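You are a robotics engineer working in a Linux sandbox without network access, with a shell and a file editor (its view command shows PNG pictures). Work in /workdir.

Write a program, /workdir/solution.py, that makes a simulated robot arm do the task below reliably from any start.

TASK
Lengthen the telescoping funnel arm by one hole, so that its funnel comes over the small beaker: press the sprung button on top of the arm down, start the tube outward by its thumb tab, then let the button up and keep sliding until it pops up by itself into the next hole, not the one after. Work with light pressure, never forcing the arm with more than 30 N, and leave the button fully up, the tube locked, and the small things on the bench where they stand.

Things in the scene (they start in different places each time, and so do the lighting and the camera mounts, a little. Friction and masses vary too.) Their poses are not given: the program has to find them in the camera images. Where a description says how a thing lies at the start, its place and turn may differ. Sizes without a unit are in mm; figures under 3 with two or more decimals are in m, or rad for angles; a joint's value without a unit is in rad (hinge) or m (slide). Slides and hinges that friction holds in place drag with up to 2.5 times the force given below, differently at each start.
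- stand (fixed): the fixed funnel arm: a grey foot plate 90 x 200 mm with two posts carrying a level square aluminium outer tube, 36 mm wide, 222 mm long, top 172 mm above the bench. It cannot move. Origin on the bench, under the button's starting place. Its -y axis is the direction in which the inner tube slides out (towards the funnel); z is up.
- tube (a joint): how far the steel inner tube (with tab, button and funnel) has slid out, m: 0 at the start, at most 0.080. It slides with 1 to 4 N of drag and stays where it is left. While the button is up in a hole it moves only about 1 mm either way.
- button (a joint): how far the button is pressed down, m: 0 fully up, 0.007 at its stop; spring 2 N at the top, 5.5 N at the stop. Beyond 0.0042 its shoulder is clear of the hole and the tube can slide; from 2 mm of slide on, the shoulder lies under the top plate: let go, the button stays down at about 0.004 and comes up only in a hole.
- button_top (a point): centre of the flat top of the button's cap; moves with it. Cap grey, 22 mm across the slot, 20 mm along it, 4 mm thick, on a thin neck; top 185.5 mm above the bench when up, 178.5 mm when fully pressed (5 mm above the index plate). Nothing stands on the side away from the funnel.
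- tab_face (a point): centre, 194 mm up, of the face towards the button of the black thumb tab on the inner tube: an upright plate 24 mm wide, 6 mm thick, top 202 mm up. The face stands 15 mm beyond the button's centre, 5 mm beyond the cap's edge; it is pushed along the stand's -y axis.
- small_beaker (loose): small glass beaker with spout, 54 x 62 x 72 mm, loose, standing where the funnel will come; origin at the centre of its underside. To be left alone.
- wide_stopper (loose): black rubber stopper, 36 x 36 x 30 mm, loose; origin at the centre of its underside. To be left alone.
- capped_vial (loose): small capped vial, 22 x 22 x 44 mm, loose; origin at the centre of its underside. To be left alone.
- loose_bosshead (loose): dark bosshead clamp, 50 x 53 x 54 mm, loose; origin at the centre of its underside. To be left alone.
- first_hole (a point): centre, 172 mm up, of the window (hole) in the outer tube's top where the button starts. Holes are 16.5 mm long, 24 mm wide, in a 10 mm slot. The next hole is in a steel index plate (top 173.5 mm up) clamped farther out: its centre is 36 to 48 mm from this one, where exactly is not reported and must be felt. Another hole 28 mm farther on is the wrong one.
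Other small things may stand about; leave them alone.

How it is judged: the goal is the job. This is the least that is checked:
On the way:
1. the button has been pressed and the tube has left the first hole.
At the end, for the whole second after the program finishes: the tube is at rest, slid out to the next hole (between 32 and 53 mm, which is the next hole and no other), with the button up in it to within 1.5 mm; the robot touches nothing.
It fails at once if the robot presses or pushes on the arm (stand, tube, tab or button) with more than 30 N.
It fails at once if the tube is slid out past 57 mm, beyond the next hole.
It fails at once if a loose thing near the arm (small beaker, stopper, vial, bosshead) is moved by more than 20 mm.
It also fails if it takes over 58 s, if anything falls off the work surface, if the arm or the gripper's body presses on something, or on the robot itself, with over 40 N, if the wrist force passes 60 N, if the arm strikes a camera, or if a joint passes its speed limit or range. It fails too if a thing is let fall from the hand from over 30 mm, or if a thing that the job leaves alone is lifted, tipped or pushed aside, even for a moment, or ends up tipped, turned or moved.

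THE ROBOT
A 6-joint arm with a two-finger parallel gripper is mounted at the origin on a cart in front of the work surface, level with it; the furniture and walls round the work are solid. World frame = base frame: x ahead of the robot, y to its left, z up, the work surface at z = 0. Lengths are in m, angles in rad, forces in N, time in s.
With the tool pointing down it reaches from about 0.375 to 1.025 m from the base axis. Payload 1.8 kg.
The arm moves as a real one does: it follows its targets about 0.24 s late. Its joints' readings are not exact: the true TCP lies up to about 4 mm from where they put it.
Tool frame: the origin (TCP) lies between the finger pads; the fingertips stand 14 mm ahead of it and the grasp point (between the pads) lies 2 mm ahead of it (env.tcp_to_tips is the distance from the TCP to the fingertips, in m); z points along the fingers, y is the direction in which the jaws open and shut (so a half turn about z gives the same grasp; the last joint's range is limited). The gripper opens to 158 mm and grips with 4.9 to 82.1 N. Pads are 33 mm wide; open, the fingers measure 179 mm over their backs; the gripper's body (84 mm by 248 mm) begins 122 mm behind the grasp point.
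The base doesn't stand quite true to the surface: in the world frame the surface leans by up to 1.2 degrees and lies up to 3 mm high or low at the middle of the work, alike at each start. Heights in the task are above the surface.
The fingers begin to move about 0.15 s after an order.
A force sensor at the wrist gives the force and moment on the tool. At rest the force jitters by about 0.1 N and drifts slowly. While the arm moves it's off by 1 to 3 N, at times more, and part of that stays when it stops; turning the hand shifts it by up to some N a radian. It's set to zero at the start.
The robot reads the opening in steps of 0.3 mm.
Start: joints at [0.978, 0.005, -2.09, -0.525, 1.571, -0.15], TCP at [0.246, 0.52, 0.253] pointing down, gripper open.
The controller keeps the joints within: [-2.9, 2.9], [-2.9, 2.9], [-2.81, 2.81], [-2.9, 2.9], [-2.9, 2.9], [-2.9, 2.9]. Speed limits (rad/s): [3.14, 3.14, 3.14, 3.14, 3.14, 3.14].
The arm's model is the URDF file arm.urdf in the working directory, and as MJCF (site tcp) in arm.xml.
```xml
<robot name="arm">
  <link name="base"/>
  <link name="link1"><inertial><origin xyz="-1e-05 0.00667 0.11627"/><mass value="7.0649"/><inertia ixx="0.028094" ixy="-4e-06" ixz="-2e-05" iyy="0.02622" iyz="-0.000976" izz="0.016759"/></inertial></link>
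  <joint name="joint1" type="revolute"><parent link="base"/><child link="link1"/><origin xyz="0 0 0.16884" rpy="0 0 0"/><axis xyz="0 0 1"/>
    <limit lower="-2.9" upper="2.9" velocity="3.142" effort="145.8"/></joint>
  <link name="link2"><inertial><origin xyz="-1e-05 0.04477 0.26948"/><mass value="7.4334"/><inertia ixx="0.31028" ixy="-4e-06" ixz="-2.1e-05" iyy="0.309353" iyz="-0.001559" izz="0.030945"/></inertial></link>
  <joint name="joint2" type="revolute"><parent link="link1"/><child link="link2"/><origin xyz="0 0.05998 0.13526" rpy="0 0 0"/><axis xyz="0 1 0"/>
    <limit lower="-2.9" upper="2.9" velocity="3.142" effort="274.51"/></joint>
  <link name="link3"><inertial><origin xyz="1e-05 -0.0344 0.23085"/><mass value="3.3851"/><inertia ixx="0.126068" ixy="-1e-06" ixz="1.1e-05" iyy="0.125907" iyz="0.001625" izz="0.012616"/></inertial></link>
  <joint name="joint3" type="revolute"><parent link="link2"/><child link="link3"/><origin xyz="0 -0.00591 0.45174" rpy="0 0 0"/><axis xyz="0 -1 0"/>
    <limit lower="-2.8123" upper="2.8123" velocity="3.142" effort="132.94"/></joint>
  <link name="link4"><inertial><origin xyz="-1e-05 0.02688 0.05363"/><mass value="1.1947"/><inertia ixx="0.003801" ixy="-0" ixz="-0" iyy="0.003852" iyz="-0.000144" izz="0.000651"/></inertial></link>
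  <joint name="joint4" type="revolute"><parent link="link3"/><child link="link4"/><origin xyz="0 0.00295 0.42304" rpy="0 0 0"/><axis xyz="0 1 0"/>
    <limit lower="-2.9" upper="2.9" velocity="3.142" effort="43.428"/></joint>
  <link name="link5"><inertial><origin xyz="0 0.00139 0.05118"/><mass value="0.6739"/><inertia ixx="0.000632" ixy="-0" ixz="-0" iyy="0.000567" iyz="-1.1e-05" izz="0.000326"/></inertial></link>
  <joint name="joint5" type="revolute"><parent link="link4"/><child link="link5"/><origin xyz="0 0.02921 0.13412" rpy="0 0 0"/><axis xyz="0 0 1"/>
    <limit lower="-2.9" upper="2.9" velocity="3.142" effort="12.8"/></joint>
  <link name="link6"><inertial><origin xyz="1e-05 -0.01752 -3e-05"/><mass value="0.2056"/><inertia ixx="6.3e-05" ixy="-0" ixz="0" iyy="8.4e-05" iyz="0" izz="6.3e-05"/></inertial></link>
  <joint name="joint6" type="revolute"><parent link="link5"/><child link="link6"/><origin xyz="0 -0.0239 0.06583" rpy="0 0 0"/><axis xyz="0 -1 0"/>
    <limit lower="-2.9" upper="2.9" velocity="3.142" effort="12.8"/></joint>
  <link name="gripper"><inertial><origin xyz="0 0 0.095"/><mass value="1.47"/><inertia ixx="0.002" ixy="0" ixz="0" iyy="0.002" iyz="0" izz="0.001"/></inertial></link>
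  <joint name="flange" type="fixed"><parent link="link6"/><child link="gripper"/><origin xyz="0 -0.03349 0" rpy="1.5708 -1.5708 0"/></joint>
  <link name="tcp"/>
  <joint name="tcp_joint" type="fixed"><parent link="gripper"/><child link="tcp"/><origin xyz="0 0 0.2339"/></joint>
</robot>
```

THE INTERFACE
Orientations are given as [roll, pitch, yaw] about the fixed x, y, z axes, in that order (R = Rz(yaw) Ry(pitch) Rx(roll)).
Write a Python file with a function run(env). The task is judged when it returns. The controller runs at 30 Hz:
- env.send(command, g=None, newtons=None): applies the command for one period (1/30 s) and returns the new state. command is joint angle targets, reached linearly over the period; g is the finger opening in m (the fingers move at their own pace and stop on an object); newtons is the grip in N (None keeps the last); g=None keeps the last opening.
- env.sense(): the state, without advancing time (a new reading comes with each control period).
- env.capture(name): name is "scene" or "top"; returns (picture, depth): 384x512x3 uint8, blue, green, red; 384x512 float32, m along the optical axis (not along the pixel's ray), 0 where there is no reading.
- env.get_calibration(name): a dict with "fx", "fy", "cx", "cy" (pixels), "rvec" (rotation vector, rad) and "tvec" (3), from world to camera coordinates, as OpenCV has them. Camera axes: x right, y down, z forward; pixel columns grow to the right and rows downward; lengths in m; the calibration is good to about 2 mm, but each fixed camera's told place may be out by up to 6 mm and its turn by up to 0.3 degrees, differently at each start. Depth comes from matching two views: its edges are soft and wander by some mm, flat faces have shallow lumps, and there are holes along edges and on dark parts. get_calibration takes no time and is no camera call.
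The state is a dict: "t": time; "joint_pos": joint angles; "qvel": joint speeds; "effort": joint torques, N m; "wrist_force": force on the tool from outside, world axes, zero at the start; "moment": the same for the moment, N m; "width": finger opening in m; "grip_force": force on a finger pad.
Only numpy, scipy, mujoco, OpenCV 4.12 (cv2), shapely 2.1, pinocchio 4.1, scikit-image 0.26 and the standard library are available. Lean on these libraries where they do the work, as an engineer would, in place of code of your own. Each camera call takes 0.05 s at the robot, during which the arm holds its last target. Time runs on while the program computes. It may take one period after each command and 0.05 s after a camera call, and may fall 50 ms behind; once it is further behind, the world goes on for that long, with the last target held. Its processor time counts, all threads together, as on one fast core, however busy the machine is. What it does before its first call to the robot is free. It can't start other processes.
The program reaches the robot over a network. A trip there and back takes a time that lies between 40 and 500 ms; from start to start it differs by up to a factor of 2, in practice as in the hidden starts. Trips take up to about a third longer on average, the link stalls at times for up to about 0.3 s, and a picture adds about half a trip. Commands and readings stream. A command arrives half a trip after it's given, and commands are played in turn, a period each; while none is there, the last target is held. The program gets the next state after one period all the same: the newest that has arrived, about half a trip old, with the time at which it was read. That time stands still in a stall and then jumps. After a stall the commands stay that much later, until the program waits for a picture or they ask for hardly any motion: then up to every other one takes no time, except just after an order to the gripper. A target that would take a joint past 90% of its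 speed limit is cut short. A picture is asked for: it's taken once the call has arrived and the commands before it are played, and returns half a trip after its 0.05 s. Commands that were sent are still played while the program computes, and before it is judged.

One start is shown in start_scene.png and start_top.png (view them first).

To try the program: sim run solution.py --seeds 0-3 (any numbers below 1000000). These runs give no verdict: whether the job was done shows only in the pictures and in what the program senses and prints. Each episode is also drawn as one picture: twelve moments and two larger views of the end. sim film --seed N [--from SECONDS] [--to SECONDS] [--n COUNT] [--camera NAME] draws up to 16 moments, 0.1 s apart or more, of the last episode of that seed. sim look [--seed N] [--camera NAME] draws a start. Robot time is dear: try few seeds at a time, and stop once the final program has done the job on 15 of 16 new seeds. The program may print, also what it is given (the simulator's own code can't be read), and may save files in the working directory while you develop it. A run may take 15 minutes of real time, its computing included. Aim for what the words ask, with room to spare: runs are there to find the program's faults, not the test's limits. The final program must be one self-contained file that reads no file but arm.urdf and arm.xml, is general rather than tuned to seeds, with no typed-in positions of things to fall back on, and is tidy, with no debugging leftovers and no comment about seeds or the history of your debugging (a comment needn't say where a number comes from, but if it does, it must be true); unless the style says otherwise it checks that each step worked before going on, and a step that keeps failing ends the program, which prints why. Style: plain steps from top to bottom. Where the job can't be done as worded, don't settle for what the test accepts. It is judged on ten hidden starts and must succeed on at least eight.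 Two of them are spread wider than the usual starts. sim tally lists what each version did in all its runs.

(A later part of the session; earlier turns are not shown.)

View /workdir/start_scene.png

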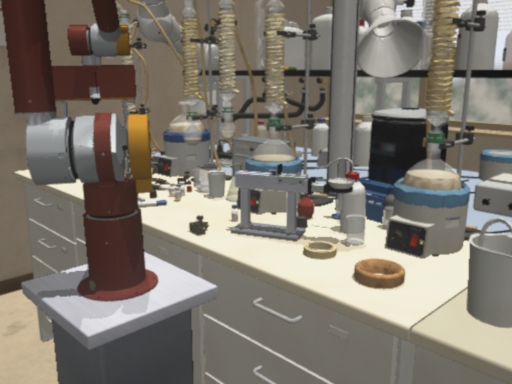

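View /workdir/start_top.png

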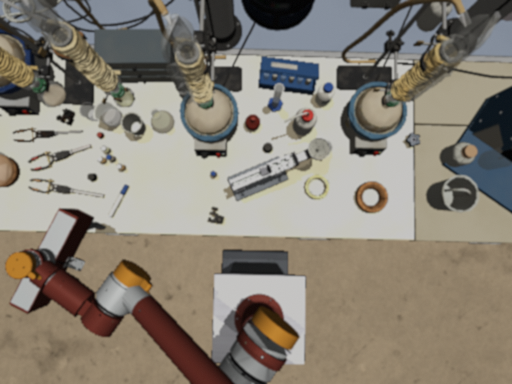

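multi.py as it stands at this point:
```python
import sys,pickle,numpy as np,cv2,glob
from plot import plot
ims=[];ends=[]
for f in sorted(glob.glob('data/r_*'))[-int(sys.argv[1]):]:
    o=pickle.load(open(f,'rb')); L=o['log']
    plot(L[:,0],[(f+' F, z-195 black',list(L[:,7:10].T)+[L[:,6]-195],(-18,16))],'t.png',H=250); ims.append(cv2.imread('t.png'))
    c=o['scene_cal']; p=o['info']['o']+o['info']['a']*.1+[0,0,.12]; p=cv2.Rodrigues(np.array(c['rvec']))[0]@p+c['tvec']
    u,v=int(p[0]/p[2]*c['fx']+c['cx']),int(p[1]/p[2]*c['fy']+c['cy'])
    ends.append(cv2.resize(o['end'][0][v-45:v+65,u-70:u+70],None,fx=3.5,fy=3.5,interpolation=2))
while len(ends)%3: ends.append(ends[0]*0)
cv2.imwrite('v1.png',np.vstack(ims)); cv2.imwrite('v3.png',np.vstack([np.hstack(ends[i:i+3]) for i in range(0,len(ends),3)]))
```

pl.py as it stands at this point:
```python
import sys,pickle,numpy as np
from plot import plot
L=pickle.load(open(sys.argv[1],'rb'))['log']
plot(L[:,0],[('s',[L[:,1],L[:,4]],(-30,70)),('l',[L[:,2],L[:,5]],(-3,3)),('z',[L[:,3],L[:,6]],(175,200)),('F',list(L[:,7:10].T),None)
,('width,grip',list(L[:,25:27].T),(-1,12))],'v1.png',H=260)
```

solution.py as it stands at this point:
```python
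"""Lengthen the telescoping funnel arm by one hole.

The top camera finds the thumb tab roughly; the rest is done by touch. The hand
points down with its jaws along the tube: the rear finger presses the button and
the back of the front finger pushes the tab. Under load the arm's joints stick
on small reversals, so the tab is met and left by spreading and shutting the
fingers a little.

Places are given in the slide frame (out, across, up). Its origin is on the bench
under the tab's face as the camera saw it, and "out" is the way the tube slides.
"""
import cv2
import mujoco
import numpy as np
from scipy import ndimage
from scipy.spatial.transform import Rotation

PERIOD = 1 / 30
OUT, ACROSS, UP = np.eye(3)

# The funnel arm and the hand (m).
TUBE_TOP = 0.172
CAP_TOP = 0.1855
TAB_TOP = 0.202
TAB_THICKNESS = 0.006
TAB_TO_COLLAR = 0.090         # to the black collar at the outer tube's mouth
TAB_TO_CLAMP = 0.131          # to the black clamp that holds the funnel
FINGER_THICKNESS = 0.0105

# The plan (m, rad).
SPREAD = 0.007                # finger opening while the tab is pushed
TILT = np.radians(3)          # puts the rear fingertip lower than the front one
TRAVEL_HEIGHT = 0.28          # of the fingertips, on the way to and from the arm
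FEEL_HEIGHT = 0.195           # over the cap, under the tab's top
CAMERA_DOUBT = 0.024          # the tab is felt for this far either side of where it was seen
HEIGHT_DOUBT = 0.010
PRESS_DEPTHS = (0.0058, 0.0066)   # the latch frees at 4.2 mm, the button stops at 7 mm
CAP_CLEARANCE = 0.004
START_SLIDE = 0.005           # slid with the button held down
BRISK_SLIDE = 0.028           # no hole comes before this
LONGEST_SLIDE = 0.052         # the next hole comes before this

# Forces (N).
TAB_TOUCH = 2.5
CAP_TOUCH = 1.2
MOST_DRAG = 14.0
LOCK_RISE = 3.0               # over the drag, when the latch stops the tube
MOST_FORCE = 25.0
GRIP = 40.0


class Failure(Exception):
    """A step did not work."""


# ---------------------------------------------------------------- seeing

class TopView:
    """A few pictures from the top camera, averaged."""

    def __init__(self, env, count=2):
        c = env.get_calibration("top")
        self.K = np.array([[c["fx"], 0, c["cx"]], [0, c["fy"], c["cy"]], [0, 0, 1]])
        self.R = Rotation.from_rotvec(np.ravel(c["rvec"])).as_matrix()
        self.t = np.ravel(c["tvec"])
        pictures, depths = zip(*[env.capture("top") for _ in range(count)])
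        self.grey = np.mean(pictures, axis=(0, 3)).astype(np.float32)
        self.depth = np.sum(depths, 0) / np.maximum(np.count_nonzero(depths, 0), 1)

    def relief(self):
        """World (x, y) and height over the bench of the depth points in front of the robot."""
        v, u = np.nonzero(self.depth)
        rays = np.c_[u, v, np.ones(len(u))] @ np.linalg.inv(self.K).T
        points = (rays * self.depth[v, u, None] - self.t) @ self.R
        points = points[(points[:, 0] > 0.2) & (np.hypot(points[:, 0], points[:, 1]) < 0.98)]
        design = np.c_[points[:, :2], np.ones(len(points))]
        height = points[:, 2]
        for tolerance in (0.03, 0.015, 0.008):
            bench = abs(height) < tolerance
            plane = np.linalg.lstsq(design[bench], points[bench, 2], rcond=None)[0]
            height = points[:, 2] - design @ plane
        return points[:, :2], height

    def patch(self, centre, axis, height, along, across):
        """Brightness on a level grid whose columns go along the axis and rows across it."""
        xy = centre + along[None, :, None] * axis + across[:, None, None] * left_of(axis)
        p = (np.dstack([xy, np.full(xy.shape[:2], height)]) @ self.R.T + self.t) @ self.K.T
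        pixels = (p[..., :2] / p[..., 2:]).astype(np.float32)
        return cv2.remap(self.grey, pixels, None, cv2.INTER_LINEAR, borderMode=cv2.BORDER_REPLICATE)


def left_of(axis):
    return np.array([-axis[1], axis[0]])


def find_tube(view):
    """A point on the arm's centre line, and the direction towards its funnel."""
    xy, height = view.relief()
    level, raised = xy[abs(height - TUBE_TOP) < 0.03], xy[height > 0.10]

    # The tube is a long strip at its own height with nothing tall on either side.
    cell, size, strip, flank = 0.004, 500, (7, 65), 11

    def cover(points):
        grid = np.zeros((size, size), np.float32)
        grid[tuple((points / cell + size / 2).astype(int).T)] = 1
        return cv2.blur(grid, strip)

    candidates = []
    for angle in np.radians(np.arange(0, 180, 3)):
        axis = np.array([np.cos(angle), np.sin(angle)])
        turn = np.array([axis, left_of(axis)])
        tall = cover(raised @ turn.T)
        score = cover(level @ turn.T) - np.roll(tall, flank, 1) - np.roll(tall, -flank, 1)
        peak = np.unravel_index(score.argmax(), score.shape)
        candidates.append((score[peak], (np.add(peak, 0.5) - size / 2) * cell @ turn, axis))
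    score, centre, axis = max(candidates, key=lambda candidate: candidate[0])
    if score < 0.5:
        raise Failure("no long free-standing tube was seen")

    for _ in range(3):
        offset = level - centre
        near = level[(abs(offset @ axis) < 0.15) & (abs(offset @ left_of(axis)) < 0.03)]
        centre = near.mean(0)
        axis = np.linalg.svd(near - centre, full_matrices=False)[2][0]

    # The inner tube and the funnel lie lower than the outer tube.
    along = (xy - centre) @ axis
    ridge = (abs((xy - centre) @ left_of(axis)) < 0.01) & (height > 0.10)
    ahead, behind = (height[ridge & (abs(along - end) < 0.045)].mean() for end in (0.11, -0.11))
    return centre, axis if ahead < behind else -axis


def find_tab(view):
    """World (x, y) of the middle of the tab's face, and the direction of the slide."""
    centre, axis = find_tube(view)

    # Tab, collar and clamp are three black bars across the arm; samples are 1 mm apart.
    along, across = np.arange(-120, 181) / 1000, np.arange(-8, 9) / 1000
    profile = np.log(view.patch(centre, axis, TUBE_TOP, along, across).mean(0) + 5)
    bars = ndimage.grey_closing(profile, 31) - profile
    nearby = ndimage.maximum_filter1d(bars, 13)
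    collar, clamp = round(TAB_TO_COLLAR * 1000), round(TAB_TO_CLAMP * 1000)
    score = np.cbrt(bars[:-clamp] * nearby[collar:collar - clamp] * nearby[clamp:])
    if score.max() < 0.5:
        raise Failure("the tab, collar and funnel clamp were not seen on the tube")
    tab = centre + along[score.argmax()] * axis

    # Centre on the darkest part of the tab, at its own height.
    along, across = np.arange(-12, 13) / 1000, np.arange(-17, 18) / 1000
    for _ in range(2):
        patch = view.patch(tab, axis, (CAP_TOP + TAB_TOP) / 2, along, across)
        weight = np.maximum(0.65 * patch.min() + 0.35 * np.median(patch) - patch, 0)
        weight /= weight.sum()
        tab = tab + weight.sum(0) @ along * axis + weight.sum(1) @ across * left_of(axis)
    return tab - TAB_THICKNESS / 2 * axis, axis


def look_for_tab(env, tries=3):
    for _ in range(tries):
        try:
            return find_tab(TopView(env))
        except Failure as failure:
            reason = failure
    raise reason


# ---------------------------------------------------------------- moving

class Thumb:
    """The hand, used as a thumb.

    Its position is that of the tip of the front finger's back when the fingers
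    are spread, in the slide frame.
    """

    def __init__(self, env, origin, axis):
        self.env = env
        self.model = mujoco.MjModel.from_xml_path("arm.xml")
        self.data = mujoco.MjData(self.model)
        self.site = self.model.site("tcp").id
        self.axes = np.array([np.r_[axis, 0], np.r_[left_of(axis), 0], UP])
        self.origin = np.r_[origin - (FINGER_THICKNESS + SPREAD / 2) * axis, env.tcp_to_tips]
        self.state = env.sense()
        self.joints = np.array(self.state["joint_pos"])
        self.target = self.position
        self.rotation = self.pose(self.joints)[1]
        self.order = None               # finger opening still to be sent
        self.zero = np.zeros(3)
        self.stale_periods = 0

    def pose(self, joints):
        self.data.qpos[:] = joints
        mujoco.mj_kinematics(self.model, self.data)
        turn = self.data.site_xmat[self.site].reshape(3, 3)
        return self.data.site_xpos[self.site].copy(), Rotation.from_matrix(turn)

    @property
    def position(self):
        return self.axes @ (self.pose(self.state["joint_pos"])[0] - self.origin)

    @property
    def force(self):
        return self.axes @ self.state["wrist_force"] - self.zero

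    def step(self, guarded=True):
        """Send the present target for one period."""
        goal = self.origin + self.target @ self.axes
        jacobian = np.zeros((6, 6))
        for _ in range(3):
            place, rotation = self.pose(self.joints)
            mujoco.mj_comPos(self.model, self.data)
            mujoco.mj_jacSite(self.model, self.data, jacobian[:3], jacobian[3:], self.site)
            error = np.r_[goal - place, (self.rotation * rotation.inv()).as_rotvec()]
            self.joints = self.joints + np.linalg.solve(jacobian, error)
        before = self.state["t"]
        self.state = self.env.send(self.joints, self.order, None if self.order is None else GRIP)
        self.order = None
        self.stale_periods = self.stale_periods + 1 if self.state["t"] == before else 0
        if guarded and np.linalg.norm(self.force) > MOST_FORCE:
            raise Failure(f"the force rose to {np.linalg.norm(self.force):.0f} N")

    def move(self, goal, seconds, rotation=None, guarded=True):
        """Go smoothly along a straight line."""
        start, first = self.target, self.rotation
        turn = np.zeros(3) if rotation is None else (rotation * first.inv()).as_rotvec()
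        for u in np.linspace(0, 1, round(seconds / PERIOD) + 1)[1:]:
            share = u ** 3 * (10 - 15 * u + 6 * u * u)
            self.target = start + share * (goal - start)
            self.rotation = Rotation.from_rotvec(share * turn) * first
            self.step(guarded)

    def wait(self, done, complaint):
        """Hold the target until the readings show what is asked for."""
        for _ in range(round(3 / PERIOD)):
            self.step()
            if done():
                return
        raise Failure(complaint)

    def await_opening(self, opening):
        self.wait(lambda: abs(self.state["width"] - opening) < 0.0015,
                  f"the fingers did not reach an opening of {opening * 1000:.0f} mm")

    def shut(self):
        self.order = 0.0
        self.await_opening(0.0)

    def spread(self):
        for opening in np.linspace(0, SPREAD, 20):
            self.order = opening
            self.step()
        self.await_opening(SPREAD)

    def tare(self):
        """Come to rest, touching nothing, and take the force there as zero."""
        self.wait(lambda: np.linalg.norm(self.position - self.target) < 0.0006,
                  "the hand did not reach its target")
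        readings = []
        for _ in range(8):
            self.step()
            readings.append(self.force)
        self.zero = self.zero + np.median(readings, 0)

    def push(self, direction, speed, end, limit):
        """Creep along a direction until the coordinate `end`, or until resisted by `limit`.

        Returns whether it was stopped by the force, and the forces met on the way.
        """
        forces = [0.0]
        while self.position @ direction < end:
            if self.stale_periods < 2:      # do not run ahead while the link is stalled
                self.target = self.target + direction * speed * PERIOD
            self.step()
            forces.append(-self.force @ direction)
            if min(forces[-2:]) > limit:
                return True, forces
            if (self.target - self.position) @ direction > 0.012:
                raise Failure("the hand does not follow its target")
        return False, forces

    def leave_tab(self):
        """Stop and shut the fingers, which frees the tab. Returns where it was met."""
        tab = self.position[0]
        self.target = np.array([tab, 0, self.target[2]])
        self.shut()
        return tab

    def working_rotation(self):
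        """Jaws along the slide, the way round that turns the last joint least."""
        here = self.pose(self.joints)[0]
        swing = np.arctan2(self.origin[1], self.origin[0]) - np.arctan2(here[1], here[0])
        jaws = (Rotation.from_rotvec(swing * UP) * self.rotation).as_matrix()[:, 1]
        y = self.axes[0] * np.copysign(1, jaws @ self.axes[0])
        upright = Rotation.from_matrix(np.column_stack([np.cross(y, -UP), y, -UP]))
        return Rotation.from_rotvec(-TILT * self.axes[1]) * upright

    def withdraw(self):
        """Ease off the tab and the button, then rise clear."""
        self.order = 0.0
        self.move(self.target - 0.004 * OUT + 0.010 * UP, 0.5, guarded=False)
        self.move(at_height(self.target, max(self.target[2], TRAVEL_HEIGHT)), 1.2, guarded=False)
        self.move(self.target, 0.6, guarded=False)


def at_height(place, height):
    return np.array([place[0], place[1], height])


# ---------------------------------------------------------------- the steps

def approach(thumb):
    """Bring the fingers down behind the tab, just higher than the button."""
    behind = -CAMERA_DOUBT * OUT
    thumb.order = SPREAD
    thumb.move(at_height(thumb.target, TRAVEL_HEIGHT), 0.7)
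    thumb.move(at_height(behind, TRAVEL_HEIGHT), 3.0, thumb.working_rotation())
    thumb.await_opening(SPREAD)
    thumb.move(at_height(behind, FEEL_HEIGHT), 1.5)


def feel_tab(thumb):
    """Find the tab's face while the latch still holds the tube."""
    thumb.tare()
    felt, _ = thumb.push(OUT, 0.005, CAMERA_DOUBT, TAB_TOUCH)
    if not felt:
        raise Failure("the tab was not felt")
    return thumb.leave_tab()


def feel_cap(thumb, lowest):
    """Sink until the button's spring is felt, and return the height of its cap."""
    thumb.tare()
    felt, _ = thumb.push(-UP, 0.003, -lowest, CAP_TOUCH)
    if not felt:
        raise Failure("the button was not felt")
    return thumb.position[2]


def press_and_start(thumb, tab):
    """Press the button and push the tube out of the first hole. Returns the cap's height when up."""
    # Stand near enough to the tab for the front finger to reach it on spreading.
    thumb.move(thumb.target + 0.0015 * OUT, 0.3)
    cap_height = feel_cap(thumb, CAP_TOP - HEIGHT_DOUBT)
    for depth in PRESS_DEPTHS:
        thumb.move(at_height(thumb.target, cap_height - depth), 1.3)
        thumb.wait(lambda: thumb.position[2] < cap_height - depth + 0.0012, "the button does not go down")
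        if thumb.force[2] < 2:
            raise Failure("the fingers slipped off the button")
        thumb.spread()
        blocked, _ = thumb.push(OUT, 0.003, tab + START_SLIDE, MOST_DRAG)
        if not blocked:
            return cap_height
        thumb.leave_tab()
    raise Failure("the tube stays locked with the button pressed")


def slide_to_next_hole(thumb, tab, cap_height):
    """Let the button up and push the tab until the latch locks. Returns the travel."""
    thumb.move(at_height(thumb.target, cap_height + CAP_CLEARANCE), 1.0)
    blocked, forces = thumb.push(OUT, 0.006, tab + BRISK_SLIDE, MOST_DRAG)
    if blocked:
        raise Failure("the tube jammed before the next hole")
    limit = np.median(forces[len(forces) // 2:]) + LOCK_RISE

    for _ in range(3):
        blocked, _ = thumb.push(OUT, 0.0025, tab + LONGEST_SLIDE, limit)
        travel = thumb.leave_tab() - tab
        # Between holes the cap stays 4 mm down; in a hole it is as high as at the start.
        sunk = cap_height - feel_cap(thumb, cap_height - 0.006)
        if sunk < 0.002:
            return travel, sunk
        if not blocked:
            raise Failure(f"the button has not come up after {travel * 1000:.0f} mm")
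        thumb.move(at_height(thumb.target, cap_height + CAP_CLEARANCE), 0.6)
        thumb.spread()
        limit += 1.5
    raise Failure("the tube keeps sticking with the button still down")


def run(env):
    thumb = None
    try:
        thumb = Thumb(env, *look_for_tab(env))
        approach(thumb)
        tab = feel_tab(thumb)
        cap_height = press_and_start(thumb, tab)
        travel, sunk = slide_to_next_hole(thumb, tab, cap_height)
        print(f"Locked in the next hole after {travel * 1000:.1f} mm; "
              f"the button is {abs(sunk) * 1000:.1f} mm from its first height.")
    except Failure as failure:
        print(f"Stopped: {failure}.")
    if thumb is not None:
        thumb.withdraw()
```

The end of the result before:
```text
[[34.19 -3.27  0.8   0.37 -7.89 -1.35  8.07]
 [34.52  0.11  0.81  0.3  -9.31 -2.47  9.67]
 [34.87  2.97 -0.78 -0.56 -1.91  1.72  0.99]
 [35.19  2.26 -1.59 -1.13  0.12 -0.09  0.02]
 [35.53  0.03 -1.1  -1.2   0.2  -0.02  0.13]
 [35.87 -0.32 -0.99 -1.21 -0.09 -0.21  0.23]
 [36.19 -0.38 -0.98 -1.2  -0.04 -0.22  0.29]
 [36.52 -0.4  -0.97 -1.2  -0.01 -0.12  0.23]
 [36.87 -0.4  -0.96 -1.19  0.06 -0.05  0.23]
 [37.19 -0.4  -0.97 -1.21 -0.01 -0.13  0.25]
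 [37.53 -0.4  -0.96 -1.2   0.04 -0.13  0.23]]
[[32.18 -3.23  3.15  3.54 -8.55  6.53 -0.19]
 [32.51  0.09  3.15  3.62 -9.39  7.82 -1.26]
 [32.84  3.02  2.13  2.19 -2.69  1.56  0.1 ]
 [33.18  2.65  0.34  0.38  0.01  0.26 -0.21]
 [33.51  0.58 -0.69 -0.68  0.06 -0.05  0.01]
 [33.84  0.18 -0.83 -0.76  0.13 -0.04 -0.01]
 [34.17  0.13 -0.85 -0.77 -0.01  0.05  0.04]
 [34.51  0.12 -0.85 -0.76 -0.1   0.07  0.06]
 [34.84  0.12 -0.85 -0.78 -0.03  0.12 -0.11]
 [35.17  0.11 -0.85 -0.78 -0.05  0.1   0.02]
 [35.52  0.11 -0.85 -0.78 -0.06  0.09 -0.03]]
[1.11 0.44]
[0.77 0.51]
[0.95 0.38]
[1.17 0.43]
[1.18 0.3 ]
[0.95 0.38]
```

```bash
cd /workdir; python - <<'E'
s=open('solution.py').read()
a=s.index('        self.wait(lambda: np.linalg.norm(self.position - self.target) < 0.0006'); b=s.index('    def push')
s=s[:a]+'''        places, forces = [], []

        def at_rest():
            if self.stale_periods == 0:
                places.append(self.position)
                forces.append(self.force)
            return (len(places) >= 8 and np.ptp(places[-8:], axis=0).max() < 0.0005
                    and np.linalg.norm(places[-1] - self.target) < 0.003)

        self.wait(at_rest, "the hand did not come to rest at its target")
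        self.zero = self.zero + np.median(forces[-8:], 0)

'''+s[b:]
s=s.replace("np.array([tab, 0, self.target[2]])","np.array([tab - 0.001, 0, self.target[2]])")
s=s.replace("thumb.move(thumb.target + 0.0015 * OUT, 0.3)","thumb.move(np.array([tab + 0.0015, 0, FEEL_HEIGHT]), 0.2)")
s=s.replace("CAP_CLEARANCE = 0.004","CAP_CLEARANCE = 0.005").replace("if score.max() < 0.5","if score.max() < 0.4")
open('solution.py','w').write(s)
E
sed -i 's/if score.max() < 0.5/if score.max() < 0.4/g' tp.py
cat solution.py tail.py > dev.py; sim run dev.py --seeds 5-8; python multi.py 4
sed -e 's/^PRESS_DEPTHS = (0.0058, 0.0066)/PRESS_DEPTHS = (0.0028, 0.0066)/' dev.py > devA.py; sim run devA.py --seeds 1; python pl.py $(ls data/r_*|tail -1); cp v1.png v4.png;  python multi.py 5
```

View /workdir/v1.png

```text
seed 5: ran (39.57 s)
  peaks (forces smoothed over 0.04 s; joint_speed as a share of its limit): {'wrist_N': 12.19, 'joint_speed': 0.13}
  printed:
    tab,cap [  1.  189.5] at [0.447 0.2   0.014] -93.7
    Locked in the next hole after 45.2 mm; the button is 0.4 mm from its first height.
    data/r_1799216461917.pkl maxF 12.3
seed 6: ran (40.34 s, 0.07 s of it while the program computed)
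  peaks (forces smoothed over 0.04 s; joint_speed as a share of its limit): {'wrist_N': 13.29, 'joint_speed': 0.15}
  printed:
    tab,cap [  0.5 189.1] at [0.485 0.165 0.014] -90.6
    Locked in the next hole after 42.1 mm; the button is 0.4 mm from its first height.
    data/r_1799216465714.pkl maxF 13.3
seed 7: ran (39.5 s, 0.07 s of it while the program computed)
  peaks (forces smoothed over 0.04 s; joint_speed as a share of its limit): {'wrist_N': 11.72, 'joint_speed': 0.16}
  printed:
    tab,cap [  3.3 188.8] at [0.494 0.14  0.014] -94.1
    Locked in the next hole after 37.9 mm; the button is 0.4 mm from its first height.
    data/r_1799216465497.pkl maxF 12.5
seed 8: ran (40.98 s, 0.06 s of it while the program computed)
  peaks (forces smoothed over 0.04 s; joint_speed as a share of its limit): {'wrist_N': 11.07, 'joint_speed': 0.15}
  printed:
    tab,cap [1.000e-01 1.891e+02] at [0.451 0.156 0.014] -77.3
    Locked in the next hole after 45.1 mm; the button is 0.4 mm from its first height.
    data/r_1799216468318.pkl maxF 11.4
seed 5 drawn, picture: /workdir/pics/film_17_5.png
seed 6 drawn, picture: /workdir/pics/film_17_6.png
seed 7 drawn, picture: /workdir/pics/film_17_7.png
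seed 8 drawn, picture: /workdir/pics/film_17_8.png
4 run
seed 1: ran (28.65 s)
  peaks (forces smoothed over 0.04 s; joint_speed as a share of its limit): {'wrist_N': 24.62, 'joint_speed': 0.18}
  printed:
    Stopped: the force rose to 25 N.
    data/r_1799216528886.pkl maxF 25.1
seed 1 drawn, picture: /workdir/pics/film_18_1.png
1 run
```

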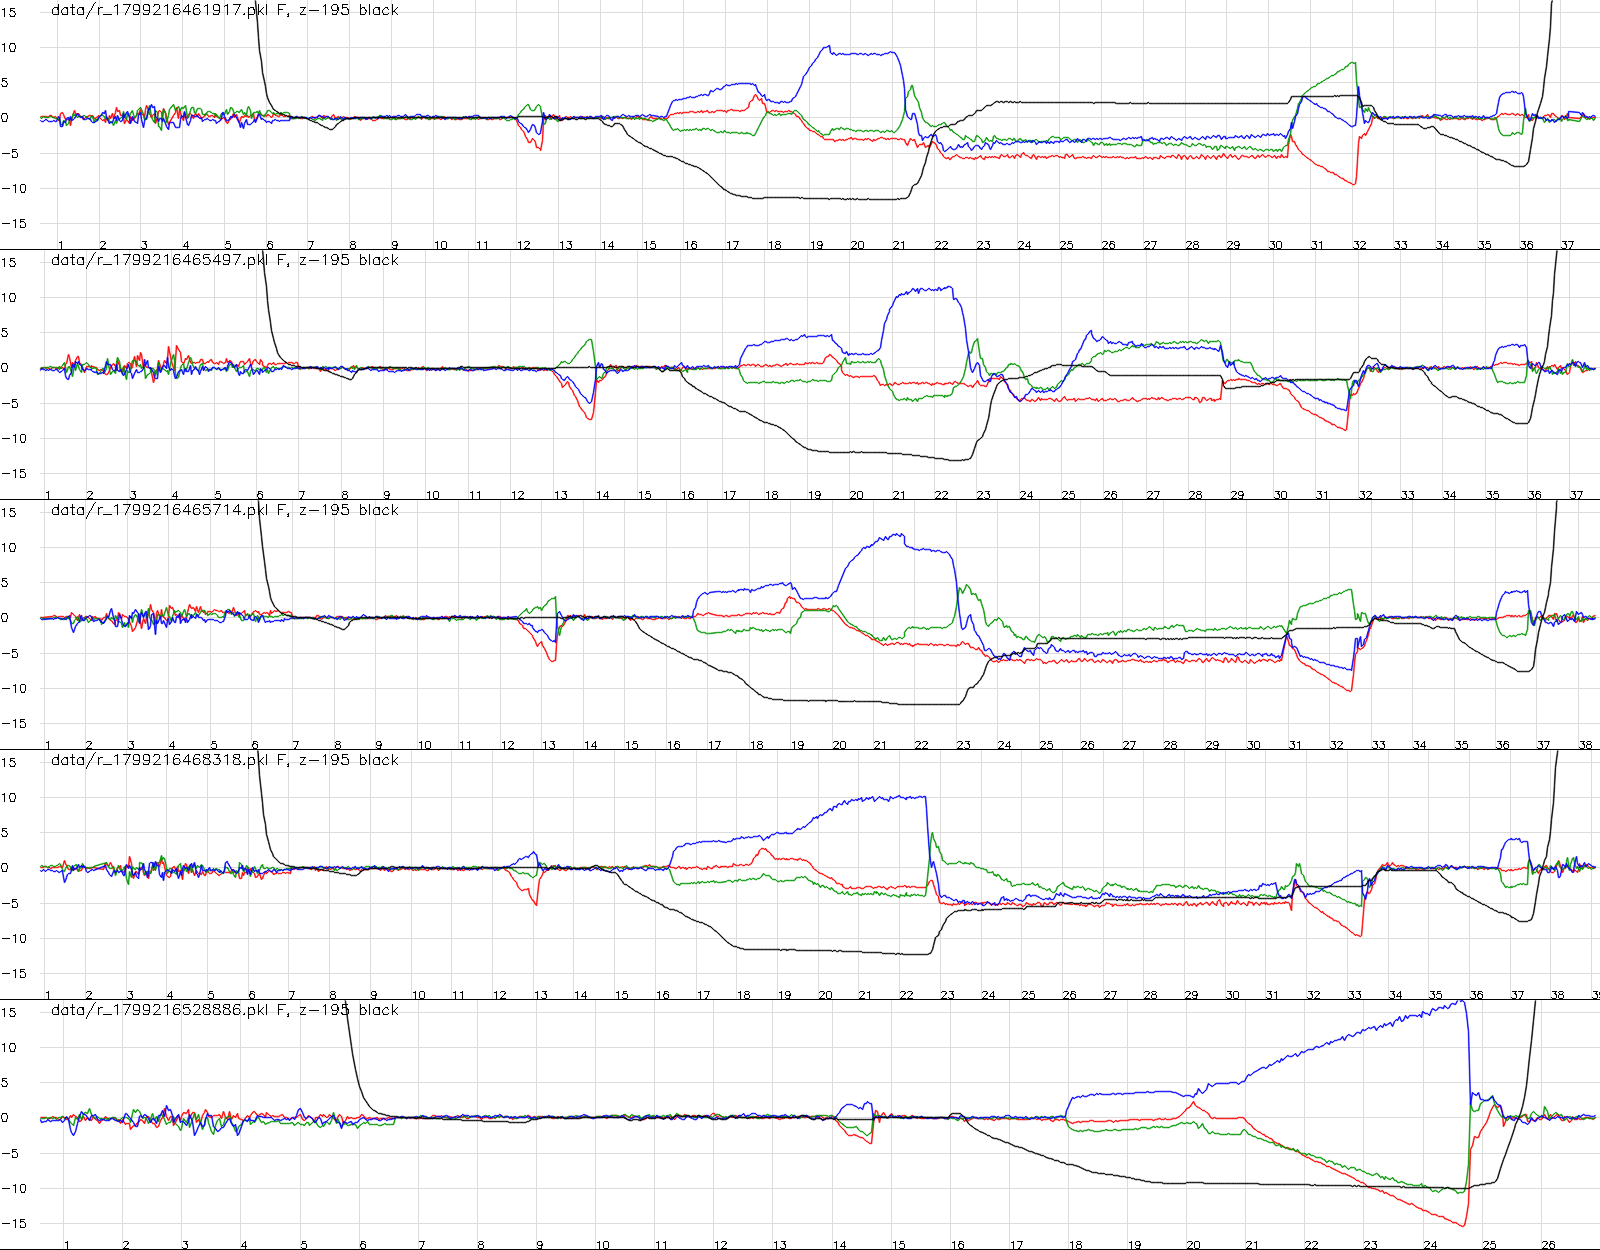

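```bash
cd /workdir; python - <<'E'
s=open('solution.py').read()
s=s.replace("MOST_DRAG = 14.0\n","START_DRAG = 10.5             # the most that the tube drags with the button held down\nSLIDE_DRAG = 14.0             # the same with the button rubbing under the top plate\n")
s=s.replace("START_SLIDE, MOST_DRAG","START_SLIDE, START_DRAG").replace("BRISK_SLIDE, MOST_DRAG","BRISK_SLIDE, SLIDE_DRAG").replace("direction > 0.012","direction > 0.018").replace("CAP_CLEARANCE = 0.005","CAP_CLEARANCE = 0.006")
open('solution.py','w').write(s)
E
cat solution.py tail.py > dev.py
sed -e 's/^PRESS_DEPTHS = (0.0058, 0.0066)/PRESS_DEPTHS = (0.0028, 0.0066)/' dev.py > devA.py; sim run devA.py --seeds 1
sed -e 's/^LOCK_RISE = 3.0/LOCK_RISE = -0.5/' -e 's/limit += 1.5/limit += 3.5/' dev.py > devB.py; sim run devB.py --seeds 8; python multi.py 2
```

View /workdir/v1.png

```text
seed 1: ran (49.03 s)
  peaks (forces smoothed over 0.04 s; joint_speed as a share of its limit): {'wrist_N': 19.86, 'joint_speed': 0.18}
  printed:
    tab,cap [ 11.3 188.4] at [0.419 0.09  0.014] -77.8
    Locked in the next hole after 44.5 mm; the button is 0.4 mm from its first height.
    data/r_1799216673980.pkl maxF 20.6
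seed 1 drawn, picture: /workdir/pics/film_19_1.png
1 run
seed 8: ran (51.23 s)
  peaks (forces smoothed over 0.04 s; joint_speed as a share of its limit): {'wrist_N': 12.98, 'joint_speed': 0.15}
  printed:
    tab,cap [1.00e-01 1.89e+02] at [0.451 0.156 0.014] -77.3
    Locked in the next hole after 45.0 mm; the button is 0.4 mm from its first height.
    data/r_1799216806962.pkl maxF 13.3
seed 8 drawn, picture: /workdir/pics/film_20_8.png
1 run
```

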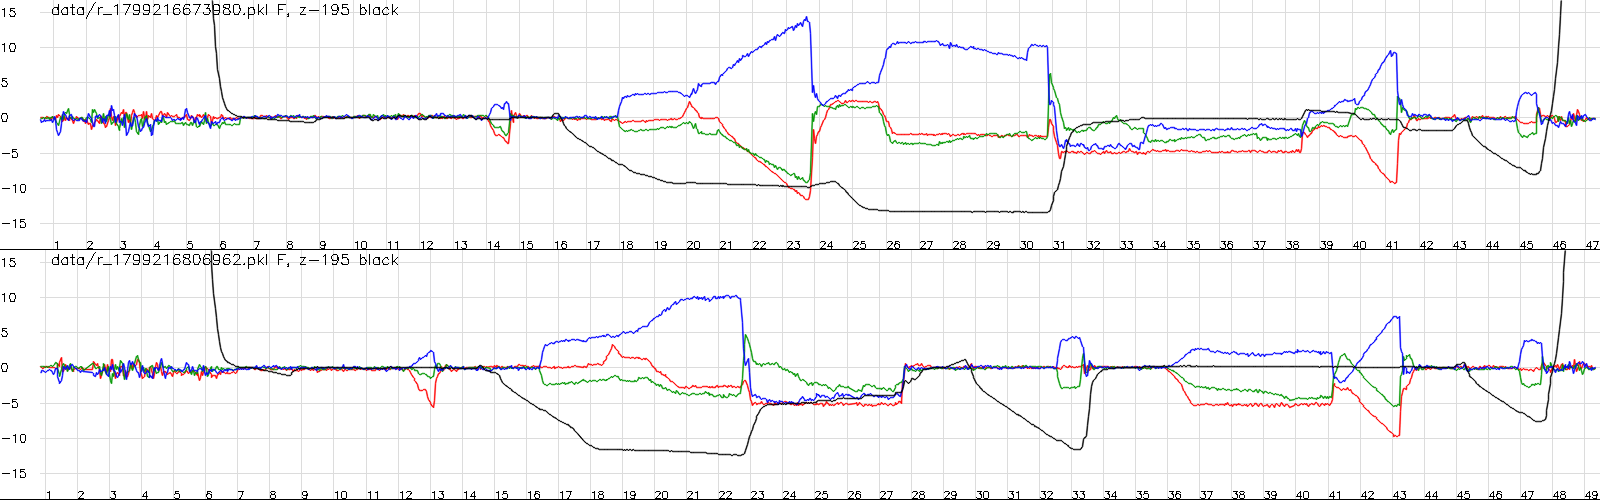

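```bash
cd /workdir; sed -n '1,55p;150,400p' solution.py; sim run solution.py --seeds 100-107 | grep -v -e printed -e drawn
```

```text
"""Lengthen the telescoping funnel arm by one hole.

The top camera finds the thumb tab roughly; the rest is done by touch. The hand
points down with its jaws along the tube: the rear finger presses the button and
the back of the front finger pushes the tab. Under load the arm's joints stick
on small reversals, so the tab is met and left by spreading and shutting the
fingers a little.

Places are given in the slide frame (out, across, up). Its origin is on the bench
under the tab's face as the camera saw it, and "out" is the way the tube slides.
"""
import cv2
import mujoco
import numpy as np
from scipy import ndimage
from scipy.spatial.transform import Rotation

PERIOD = 1 / 30
OUT, ACROSS, UP = np.eye(3)

# The funnel arm and the hand (m).
TUBE_TOP = 0.172
CAP_TOP = 0.1855
TAB_TOP = 0.202
TAB_THICKNESS = 0.006
TAB_TO_COLLAR = 0.090         # to the black collar at the outer tube's mouth
TAB_TO_CLAMP = 0.131          # to the black clamp that holds the funnel
FINGER_THICKNESS = 0.0105

# The plan (m, rad).
SPREAD = 0.007                # finger opening while the tab is pushed
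TILT = np.radians(3)          # puts the rear fingertip lower than the front one
TRAVEL_HEIGHT = 0.28          # of the fingertips, on the way to and from the arm
FEEL_HEIGHT = 0.195           # over the cap, under the tab's top
CAMERA_DOUBT = 0.024          # the tab is felt for this far either side of where it was seen
HEIGHT_DOUBT = 0.010
PRESS_DEPTHS = (0.0058, 0.0066)   # the latch frees at 4.2 mm, the button stops at 7 mm
CAP_CLEARANCE = 0.006
START_SLIDE = 0.005           # slid with the button held down
BRISK_SLIDE = 0.028           # no hole comes before this
LONGEST_SLIDE = 0.052         # the next hole comes before this

# Forces (N).
TAB_TOUCH = 2.5
CAP_TOUCH = 1.2
START_DRAG = 10.5             # the most that the tube drags with the button held down
SLIDE_DRAG = 14.0             # the same with the button rubbing under the top plate
LOCK_RISE = 3.0               # over the drag, when the latch stops the tube
MOST_FORCE = 25.0
GRIP = 40.0


class Failure(Exception):
    """A step did not work."""

    # Centre on the darkest part of the tab, at its own height.
    along, across = np.arange(-12, 13) / 1000, np.arange(-17, 18) / 1000
    for _ in range(2):
        patch = view.patch(tab, axis, (CAP_TOP + TAB_TOP) / 2, along, across)
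        weight = np.maximum(0.65 * patch.min() + 0.35 * np.median(patch) - patch, 0)
        weight /= weight.sum()
        tab = tab + weight.sum(0) @ along * axis + weight.sum(1) @ across * left_of(axis)
    return tab - TAB_THICKNESS / 2 * axis, axis


def look_for_tab(env, tries=3):
    for _ in range(tries):
        try:
            return find_tab(TopView(env))
        except Failure as failure:
            reason = failure
    raise reason


# ---------------------------------------------------------------- moving

class Thumb:
    """The hand, used as a thumb.

    Its position is that of the tip of the front finger's back when the fingers
    are spread, in the slide frame.
    """

    def __init__(self, env, origin, axis):
        self.env = env
        self.model = mujoco.MjModel.from_xml_path("arm.xml")
        self.data = mujoco.MjData(self.model)
        self.site = self.model.site("tcp").id
        self.axes = np.array([np.r_[axis, 0], np.r_[left_of(axis), 0], UP])
        self.origin = np.r_[origin - (FINGER_THICKNESS + SPREAD / 2) * axis, env.tcp_to_tips]
        self.state = env.sense()
        self.joints = np.array(self.state["joint_pos"])
        self.target = self.position
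        self.rotation = self.pose(self.joints)[1]
        self.order = None               # finger opening still to be sent
        self.zero = np.zeros(3)
        self.stale_periods = 0

    def pose(self, joints):
        self.data.qpos[:] = joints
        mujoco.mj_kinematics(self.model, self.data)
        turn = self.data.site_xmat[self.site].reshape(3, 3)
        return self.data.site_xpos[self.site].copy(), Rotation.from_matrix(turn)

    @property
    def position(self):
        return self.axes @ (self.pose(self.state["joint_pos"])[0] - self.origin)

    @property
    def force(self):
        return self.axes @ self.state["wrist_force"] - self.zero

    def step(self, guarded=True):
        """Send the present target for one period."""
        goal = self.origin + self.target @ self.axes
        jacobian = np.zeros((6, 6))
        for _ in range(3):
            place, rotation = self.pose(self.joints)
            mujoco.mj_comPos(self.model, self.data)
            mujoco.mj_jacSite(self.model, self.data, jacobian[:3], jacobian[3:], self.site)
            error = np.r_[goal - place, (self.rotation * rotation.inv()).as_rotvec()]
            self.joints = self.joints + np.linalg.solve(jacobian, error)
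        before = self.state["t"]
        self.state = self.env.send(self.joints, self.order, None if self.order is None else GRIP)
        self.order = None
        self.stale_periods = self.stale_periods + 1 if self.state["t"] == before else 0
        if guarded and np.linalg.norm(self.force) > MOST_FORCE:
            raise Failure(f"the force rose to {np.linalg.norm(self.force):.0f} N")

    def move(self, goal, seconds, rotation=None, guarded=True):
        """Go smoothly along a straight line."""
        start, first = self.target, self.rotation
        turn = np.zeros(3) if rotation is None else (rotation * first.inv()).as_rotvec()
        for u in np.linspace(0, 1, round(seconds / PERIOD) + 1)[1:]:
            share = u ** 3 * (10 - 15 * u + 6 * u * u)
            self.target = start + share * (goal - start)
            self.rotation = Rotation.from_rotvec(share * turn) * first
            self.step(guarded)

    def wait(self, done, complaint):
        """Hold the target until the readings show what is asked for."""
        for _ in range(round(3 / PERIOD)):
            self.step()
            if done():
                return
        raise Failure(complaint)

    def await_opening(self, opening):
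        self.wait(lambda: abs(self.state["width"] - opening) < 0.0015,
                  f"the fingers did not reach an opening of {opening * 1000:.0f} mm")

    def shut(self):
        self.order = 0.0
        self.await_opening(0.0)

    def spread(self):
        for opening in np.linspace(0, SPREAD, 20):
            self.order = opening
            self.step()
        self.await_opening(SPREAD)

    def tare(self):
        """Come to rest, touching nothing, and take the force there as zero."""
        places, forces = [], []

        def at_rest():
            if self.stale_periods == 0:
                places.append(self.position)
                forces.append(self.force)
            return (len(places) >= 8 and np.ptp(places[-8:], axis=0).max() < 0.0005
                    and np.linalg.norm(places[-1] - self.target) < 0.003)

        self.wait(at_rest, "the hand did not come to rest at its target")
        self.zero = self.zero + np.median(forces[-8:], 0)

    def push(self, direction, speed, end, limit):
        """Creep along a direction until the coordinate `end`, or until resisted by `limit`.

        Returns whether it was stopped by the force, and the forces met on the way.
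        """
        forces = [0.0]
        while self.position @ direction < end:
            if self.stale_periods < 2:      # do not run ahead while the link is stalled
                self.target = self.target + direction * speed * PERIOD
            self.step()
            forces.append(-self.force @ direction)
            if min(forces[-2:]) > limit:
                return True, forces
            if (self.target - self.position) @ direction > 0.018:
                raise Failure("the hand does not follow its target")
        return False, forces

    def leave_tab(self):
        """Stop and shut the fingers, which frees the tab. Returns where it was met."""
        tab = self.position[0]
        self.target = np.array([tab - 0.001, 0, self.target[2]])
        self.shut()
        return tab

    def working_rotation(self):
        """Jaws along the slide, the way round that turns the last joint least."""
        here = self.pose(self.joints)[0]
        swing = np.arctan2(self.origin[1], self.origin[0]) - np.arctan2(here[1], here[0])
        jaws = (Rotation.from_rotvec(swing * UP) * self.rotation).as_matrix()[:, 1]
        y = self.axes[0] * np.copysign(1, jaws @ self.axes[0])
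        upright = Rotation.from_matrix(np.column_stack([np.cross(y, -UP), y, -UP]))
        return Rotation.from_rotvec(-TILT * self.axes[1]) * upright

    def withdraw(self):
        """Ease off the tab and the button, then rise clear."""
        self.order = 0.0
        self.move(self.target - 0.004 * OUT + 0.010 * UP, 0.5, guarded=False)
        self.move(at_height(self.target, max(self.target[2], TRAVEL_HEIGHT)), 1.2, guarded=False)
        self.move(self.target, 0.6, guarded=False)


def at_height(place, height):
    return np.array([place[0], place[1], height])


# ---------------------------------------------------------------- the steps

def approach(thumb):
    """Bring the fingers down behind the tab, just higher than the button."""
    behind = -CAMERA_DOUBT * OUT
    thumb.order = SPREAD
    thumb.move(at_height(thumb.target, TRAVEL_HEIGHT), 0.7)
    thumb.move(at_height(behind, TRAVEL_HEIGHT), 3.0, thumb.working_rotation())
    thumb.await_opening(SPREAD)
    thumb.move(at_height(behind, FEEL_HEIGHT), 1.5)


def feel_tab(thumb):
    """Find the tab's face while the latch still holds the tube."""
    thumb.tare()
    felt, _ = thumb.push(OUT, 0.005, CAMERA_DOUBT, TAB_TOUCH)
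    if not felt:
        raise Failure("the tab was not felt")
    return thumb.leave_tab()


def feel_cap(thumb, lowest):
    """Sink until the button's spring is felt, and return the height of its cap."""
    thumb.tare()
    felt, _ = thumb.push(-UP, 0.003, -lowest, CAP_TOUCH)
    if not felt:
        raise Failure("the button was not felt")
    return thumb.position[2]


def press_and_start(thumb, tab):
    """Press the button and push the tube out of the first hole. Returns the cap's height when up."""
    # Stand near enough to the tab for the front finger to reach it on spreading.
    thumb.move(np.array([tab + 0.0015, 0, FEEL_HEIGHT]), 0.2)
    cap_height = feel_cap(thumb, CAP_TOP - HEIGHT_DOUBT)
    for depth in PRESS_DEPTHS:
        thumb.move(at_height(thumb.target, cap_height - depth), 1.3)
        thumb.wait(lambda: thumb.position[2] < cap_height - depth + 0.0012, "the button does not go down")
        if thumb.force[2] < 2:
            raise Failure("the fingers slipped off the button")
        thumb.spread()
        blocked, _ = thumb.push(OUT, 0.003, tab + START_SLIDE, START_DRAG)
        if not blocked:
            return cap_height
        thumb.leave_tab()
    raise Failure("the tube stays locked with the button pressed")


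def slide_to_next_hole(thumb, tab, cap_height):
    """Let the button up and push the tab until the latch locks. Returns the travel."""
    thumb.move(at_height(thumb.target, cap_height + CAP_CLEARANCE), 1.0)
    blocked, forces = thumb.push(OUT, 0.006, tab + BRISK_SLIDE, SLIDE_DRAG)
    if blocked:
        raise Failure("the tube jammed before the next hole")
    limit = np.median(forces[len(forces) // 2:]) + LOCK_RISE

    for _ in range(3):
        blocked, _ = thumb.push(OUT, 0.0025, tab + LONGEST_SLIDE, limit)
        travel = thumb.leave_tab() - tab
        # Between holes the cap stays 4 mm down; in a hole it is as high as at the start.
        sunk = cap_height - feel_cap(thumb, cap_height - 0.006)
        if sunk < 0.002:
            return travel, sunk
        if not blocked:
            raise Failure(f"the button has not come up after {travel * 1000:.0f} mm")
        thumb.move(at_height(thumb.target, cap_height + CAP_CLEARANCE), 0.6)
        thumb.spread()
        limit += 1.5
    raise Failure("the tube keeps sticking with the button still down")


def run(env):
    thumb = None
    try:
        thumb = Thumb(env, *look_for_tab(env))
        approach(thumb)
        tab = feel_tab(thumb)
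        cap_height = press_and_start(thumb, tab)
        travel, sunk = slide_to_next_hole(thumb, tab, cap_height)
        print(f"Locked in the next hole after {travel * 1000:.1f} mm; "
              f"the button is {abs(sunk) * 1000:.1f} mm from its first height.")
    except Failure as failure:
        print(f"Stopped: {failure}.")
    if thumb is not None:
        thumb.withdraw()
seed 100: ran (36.18 s)
  peaks (forces smoothed over 0.04 s; joint_speed as a share of its limit): {'wrist_N': 12.99, 'joint_speed': 0.23}
    Locked in the next hole after 36.9 mm; the button is 0.3 mm from its first height.
seed 101: ran (39.26 s)
  peaks (forces smoothed over 0.04 s; joint_speed as a share of its limit): {'wrist_N': 12.11, 'joint_speed': 0.2}
    Locked in the next hole after 38.5 mm; the button is 0.3 mm from its first height.
seed 102: ran (41.53 s)
  peaks (forces smoothed over 0.04 s; joint_speed as a share of its limit): {'wrist_N': 10.78, 'joint_speed': 0.18}
    Locked in the next hole after 44.1 mm; the button is 0.3 mm from its first height.
seed 103: ran (44.92 s)
  peaks (forces smoothed over 0.04 s; joint_speed as a share of its limit): {'wrist_N': 12.3, 'joint_speed': 0.27}
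    Locked in the next hole after 47.1 mm; the button is 0.4 mm from its first height.
seed 104: ran (41.67 s)
  peaks (forces smoothed over 0.04 s; joint_speed as a share of its limit): {'wrist_N': 13.22, 'joint_speed': 0.16}
    Locked in the next hole after 45.2 mm; the button is 0.4 mm from its first height.
seed 105: ran (43.18 s)
  peaks (forces smoothed over 0.04 s; joint_speed as a share of its limit): {'wrist_N': 11.64, 'joint_speed': 0.12}
    Locked in the next hole after 45.9 mm; the button is 0.4 mm from its first height.
seed 106: ran (41.16 s)
  peaks (forces smoothed over 0.04 s; joint_speed as a share of its limit): {'wrist_N': 11.99, 'joint_speed': 0.22}
    Locked in the next hole after 46.7 mm; the button is 0.4 mm from its first height.
seed 107: ran (39.33 s)
  peaks (forces smoothed over 0.04 s; joint_speed as a share of its limit): {'wrist_N': 14.0, 'joint_speed': 0.19}
    Locked in the next hole after 48.7 mm; the button is 0.4 mm from its first height.
8 run
```

```bash
cd /workdir; sim run solution.py --seeds 108-115 | grep -v -e printed -e drawn; sim tally; python - <<'E'
import cv2,glob,numpy as np
T=[]
for s in range(100,116):
    f=glob.glob('pics/film_*_%d.png'%s)
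    if not f: print('no',s); continue
    im=cv2.imread(f[-1]); T.append(cv2.resize(im[830:1010,760:1060],None,fx=1.5,fy=1.5,interpolation=2)); cv2.putText(T[-1],str(s),(5,20),0,.7,(0,255,255),2)
while len(T)%4: T.append(T[0]*0)
cv2.imwrite('v1.png',np.vstack([np.hstack(T[i:i+4]) for i in range(0,len(T),4)]))
E
```

View /workdir/v1.png

```text
seed 108: ran (41.39 s, 0.05 s of it while the program computed)
  peaks (forces smoothed over 0.04 s; joint_speed as a share of its limit): {'wrist_N': 10.66, 'joint_speed': 0.16}
    Locked in the next hole after 47.6 mm; the button is 0.4 mm from its first height.
seed 109: ran (40.32 s, 0.06 s of it while the program computed)
  peaks (forces smoothed over 0.04 s; joint_speed as a share of its limit): {'wrist_N': 11.91, 'joint_speed': 0.17}
    Locked in the next hole after 47.2 mm; the button is 0.5 mm from its first height.
seed 110: ran (37.91 s, 0.06 s of it while the program computed)
  peaks (forces smoothed over 0.04 s; joint_speed as a share of its limit): {'wrist_N': 12.61, 'joint_speed': 0.19}
    Locked in the next hole after 39.2 mm; the button is 0.3 mm from its first height.
seed 111: ran (40.55 s, 0.06 s of it while the program computed)
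  peaks (forces smoothed over 0.04 s; joint_speed as a share of its limit): {'wrist_N': 12.24, 'joint_speed': 0.19}
    Locked in the next hole after 48.5 mm; the button is 0.4 mm from its first height.
seed 112: ran (41.14 s, 0.05 s of it while the program computed)
  peaks (forces smoothed over 0.04 s; joint_speed as a share of its limit): {'wrist_N': 12.56, 'joint_speed': 0.14}
    Locked in the next hole after 42.5 mm; the button is 0.4 mm from its first height.
seed 113: ran (37.7 s, 0.07 s of it while the program computed)
  peaks (forces smoothed over 0.04 s; joint_speed as a share of its limit): {'wrist_N': 11.29, 'joint_speed': 0.21}
    Locked in the next hole after 36.4 mm; the button is 0.3 mm from its first height.
seed 114: ran (39.21 s, 0.07 s of it while the program computed)
  peaks (forces smoothed over 0.04 s; joint_speed as a share of its limit): {'wrist_N': 15.29, 'joint_speed': 0.22}
    Locked in the next hole after 42.0 mm; the button is 0.4 mm from its first height.
seed 115: ran (40.81 s, 0.06 s of it while the program computed)
  peaks (forces smoothed over 0.04 s; joint_speed as a share of its limit): {'wrist_N': 10.64, 'joint_speed': 0.16}
    Locked in the next hole after 47.0 mm; the button is 0.4 mm from its first height.
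8 run
version 1, grab.py: 4 runs, on seeds 0-3; peak wrist force 1 N, highest fall 0 mm, largest shift of a thing to be left alone 0 mm
version 2, ex1.py: 1 runs, on seeds 1; peak wrist force 25 N, highest fall 0 mm, largest shift of a thing to be left alone 0 mm
version 3, dev.py: 1 runs, on seeds 0; peak wrist force 25 N, highest fall 0 mm, largest shift of a thing to be left alone 0 mm
version 4, dev.py: 1 runs, on seeds 0; peak wrist force 14 N, highest fall 0 mm, largest shift of a thing to be left alone 0 mm
version 5, dev.py: 6 runs, on seeds 0-5; peak wrist force 16 N, highest fall 0 mm, largest shift of a thing to be left alone 0 mm
version 6, dev.py: 4 runs, on seeds 5-8; peak wrist force 13 N, highest fall 0 mm, largest shift of a thing to be left alone 0 mm
version 7, devA.py: 1 runs, on seeds 1; peak wrist force 25 N, highest fall 0 mm, largest shift of a thing to be left alone 0 mm
version 8, devA.py: 1 runs, on seeds 1; peak wrist force 20 N, highest fall 0 mm, largest shift of a thing to be left alone 0 mm
version 9, devB.py: 1 runs, on seeds 8; peak wrist force 13 N, highest fall 0 mm, largest shift of a thing to be left alone 0 mm
version 10, solution.py as it stands: 16 runs, on seeds 100-115; peak wrist force 15 N, highest fall 0 mm, largest shift of a thing to be left alone 0 mm
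```

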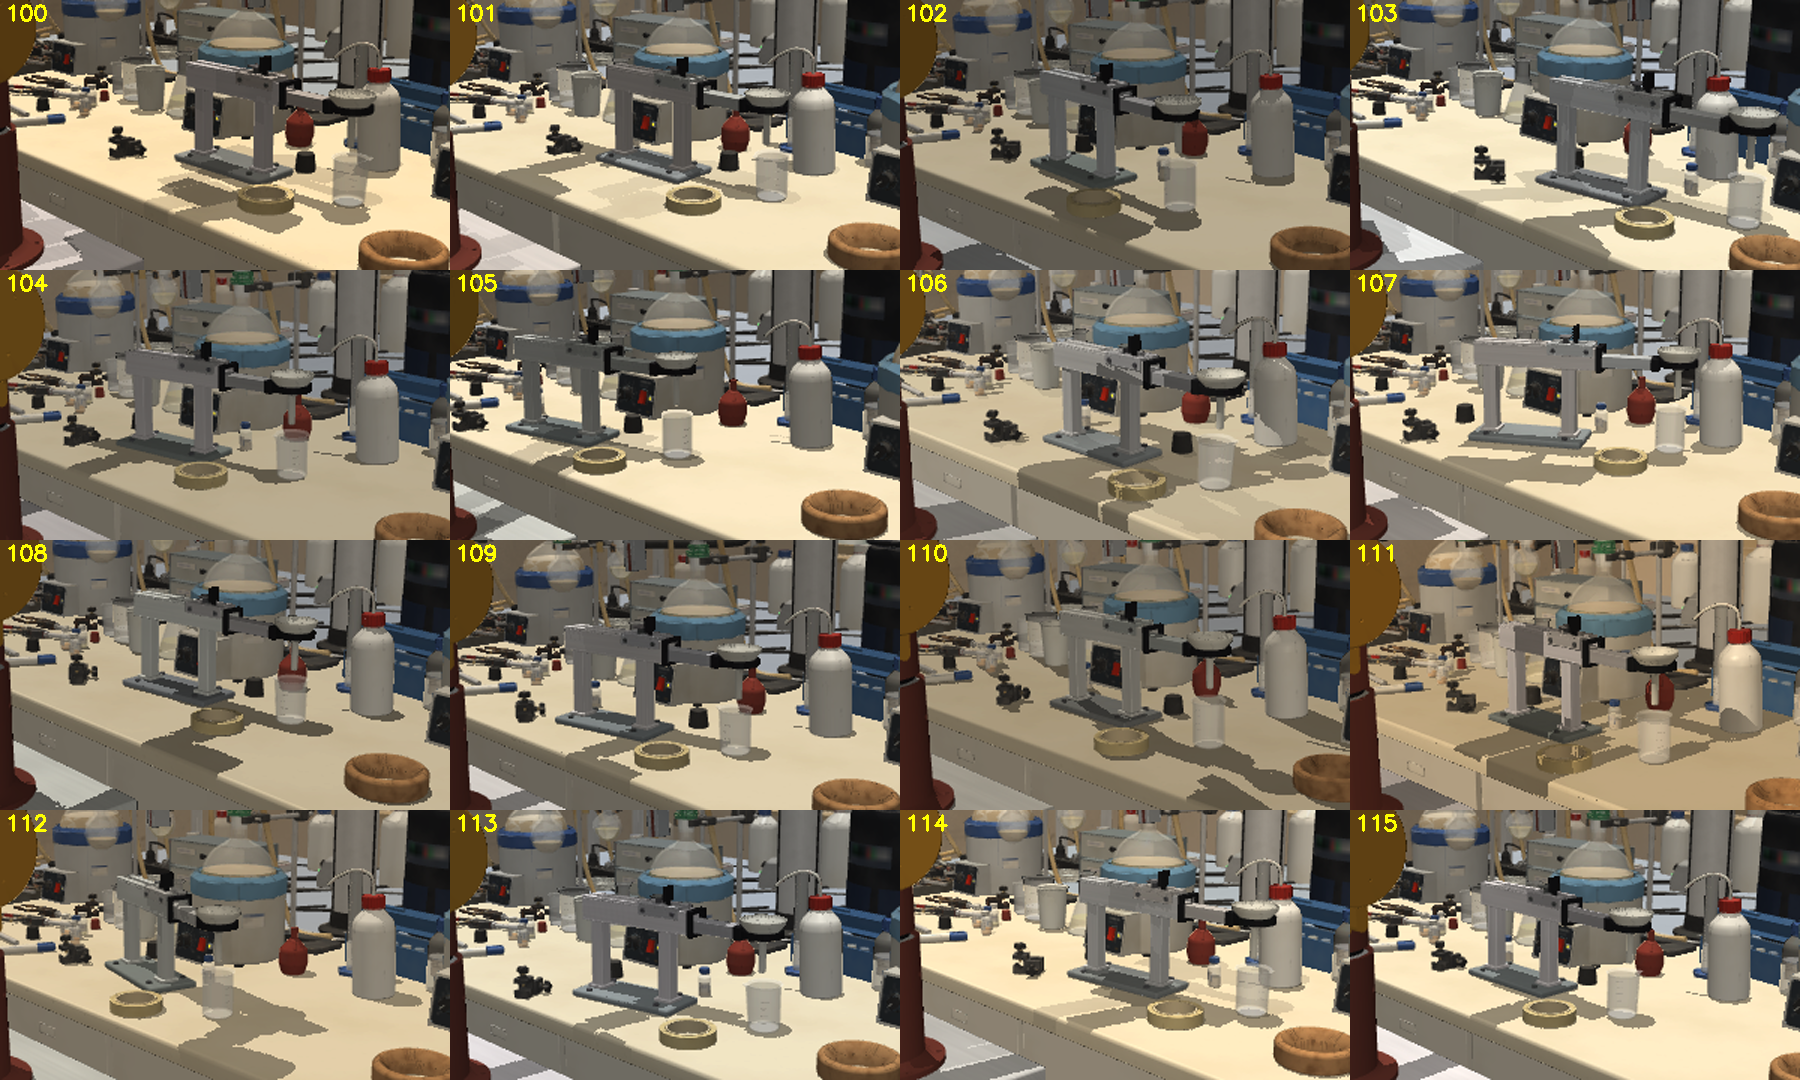

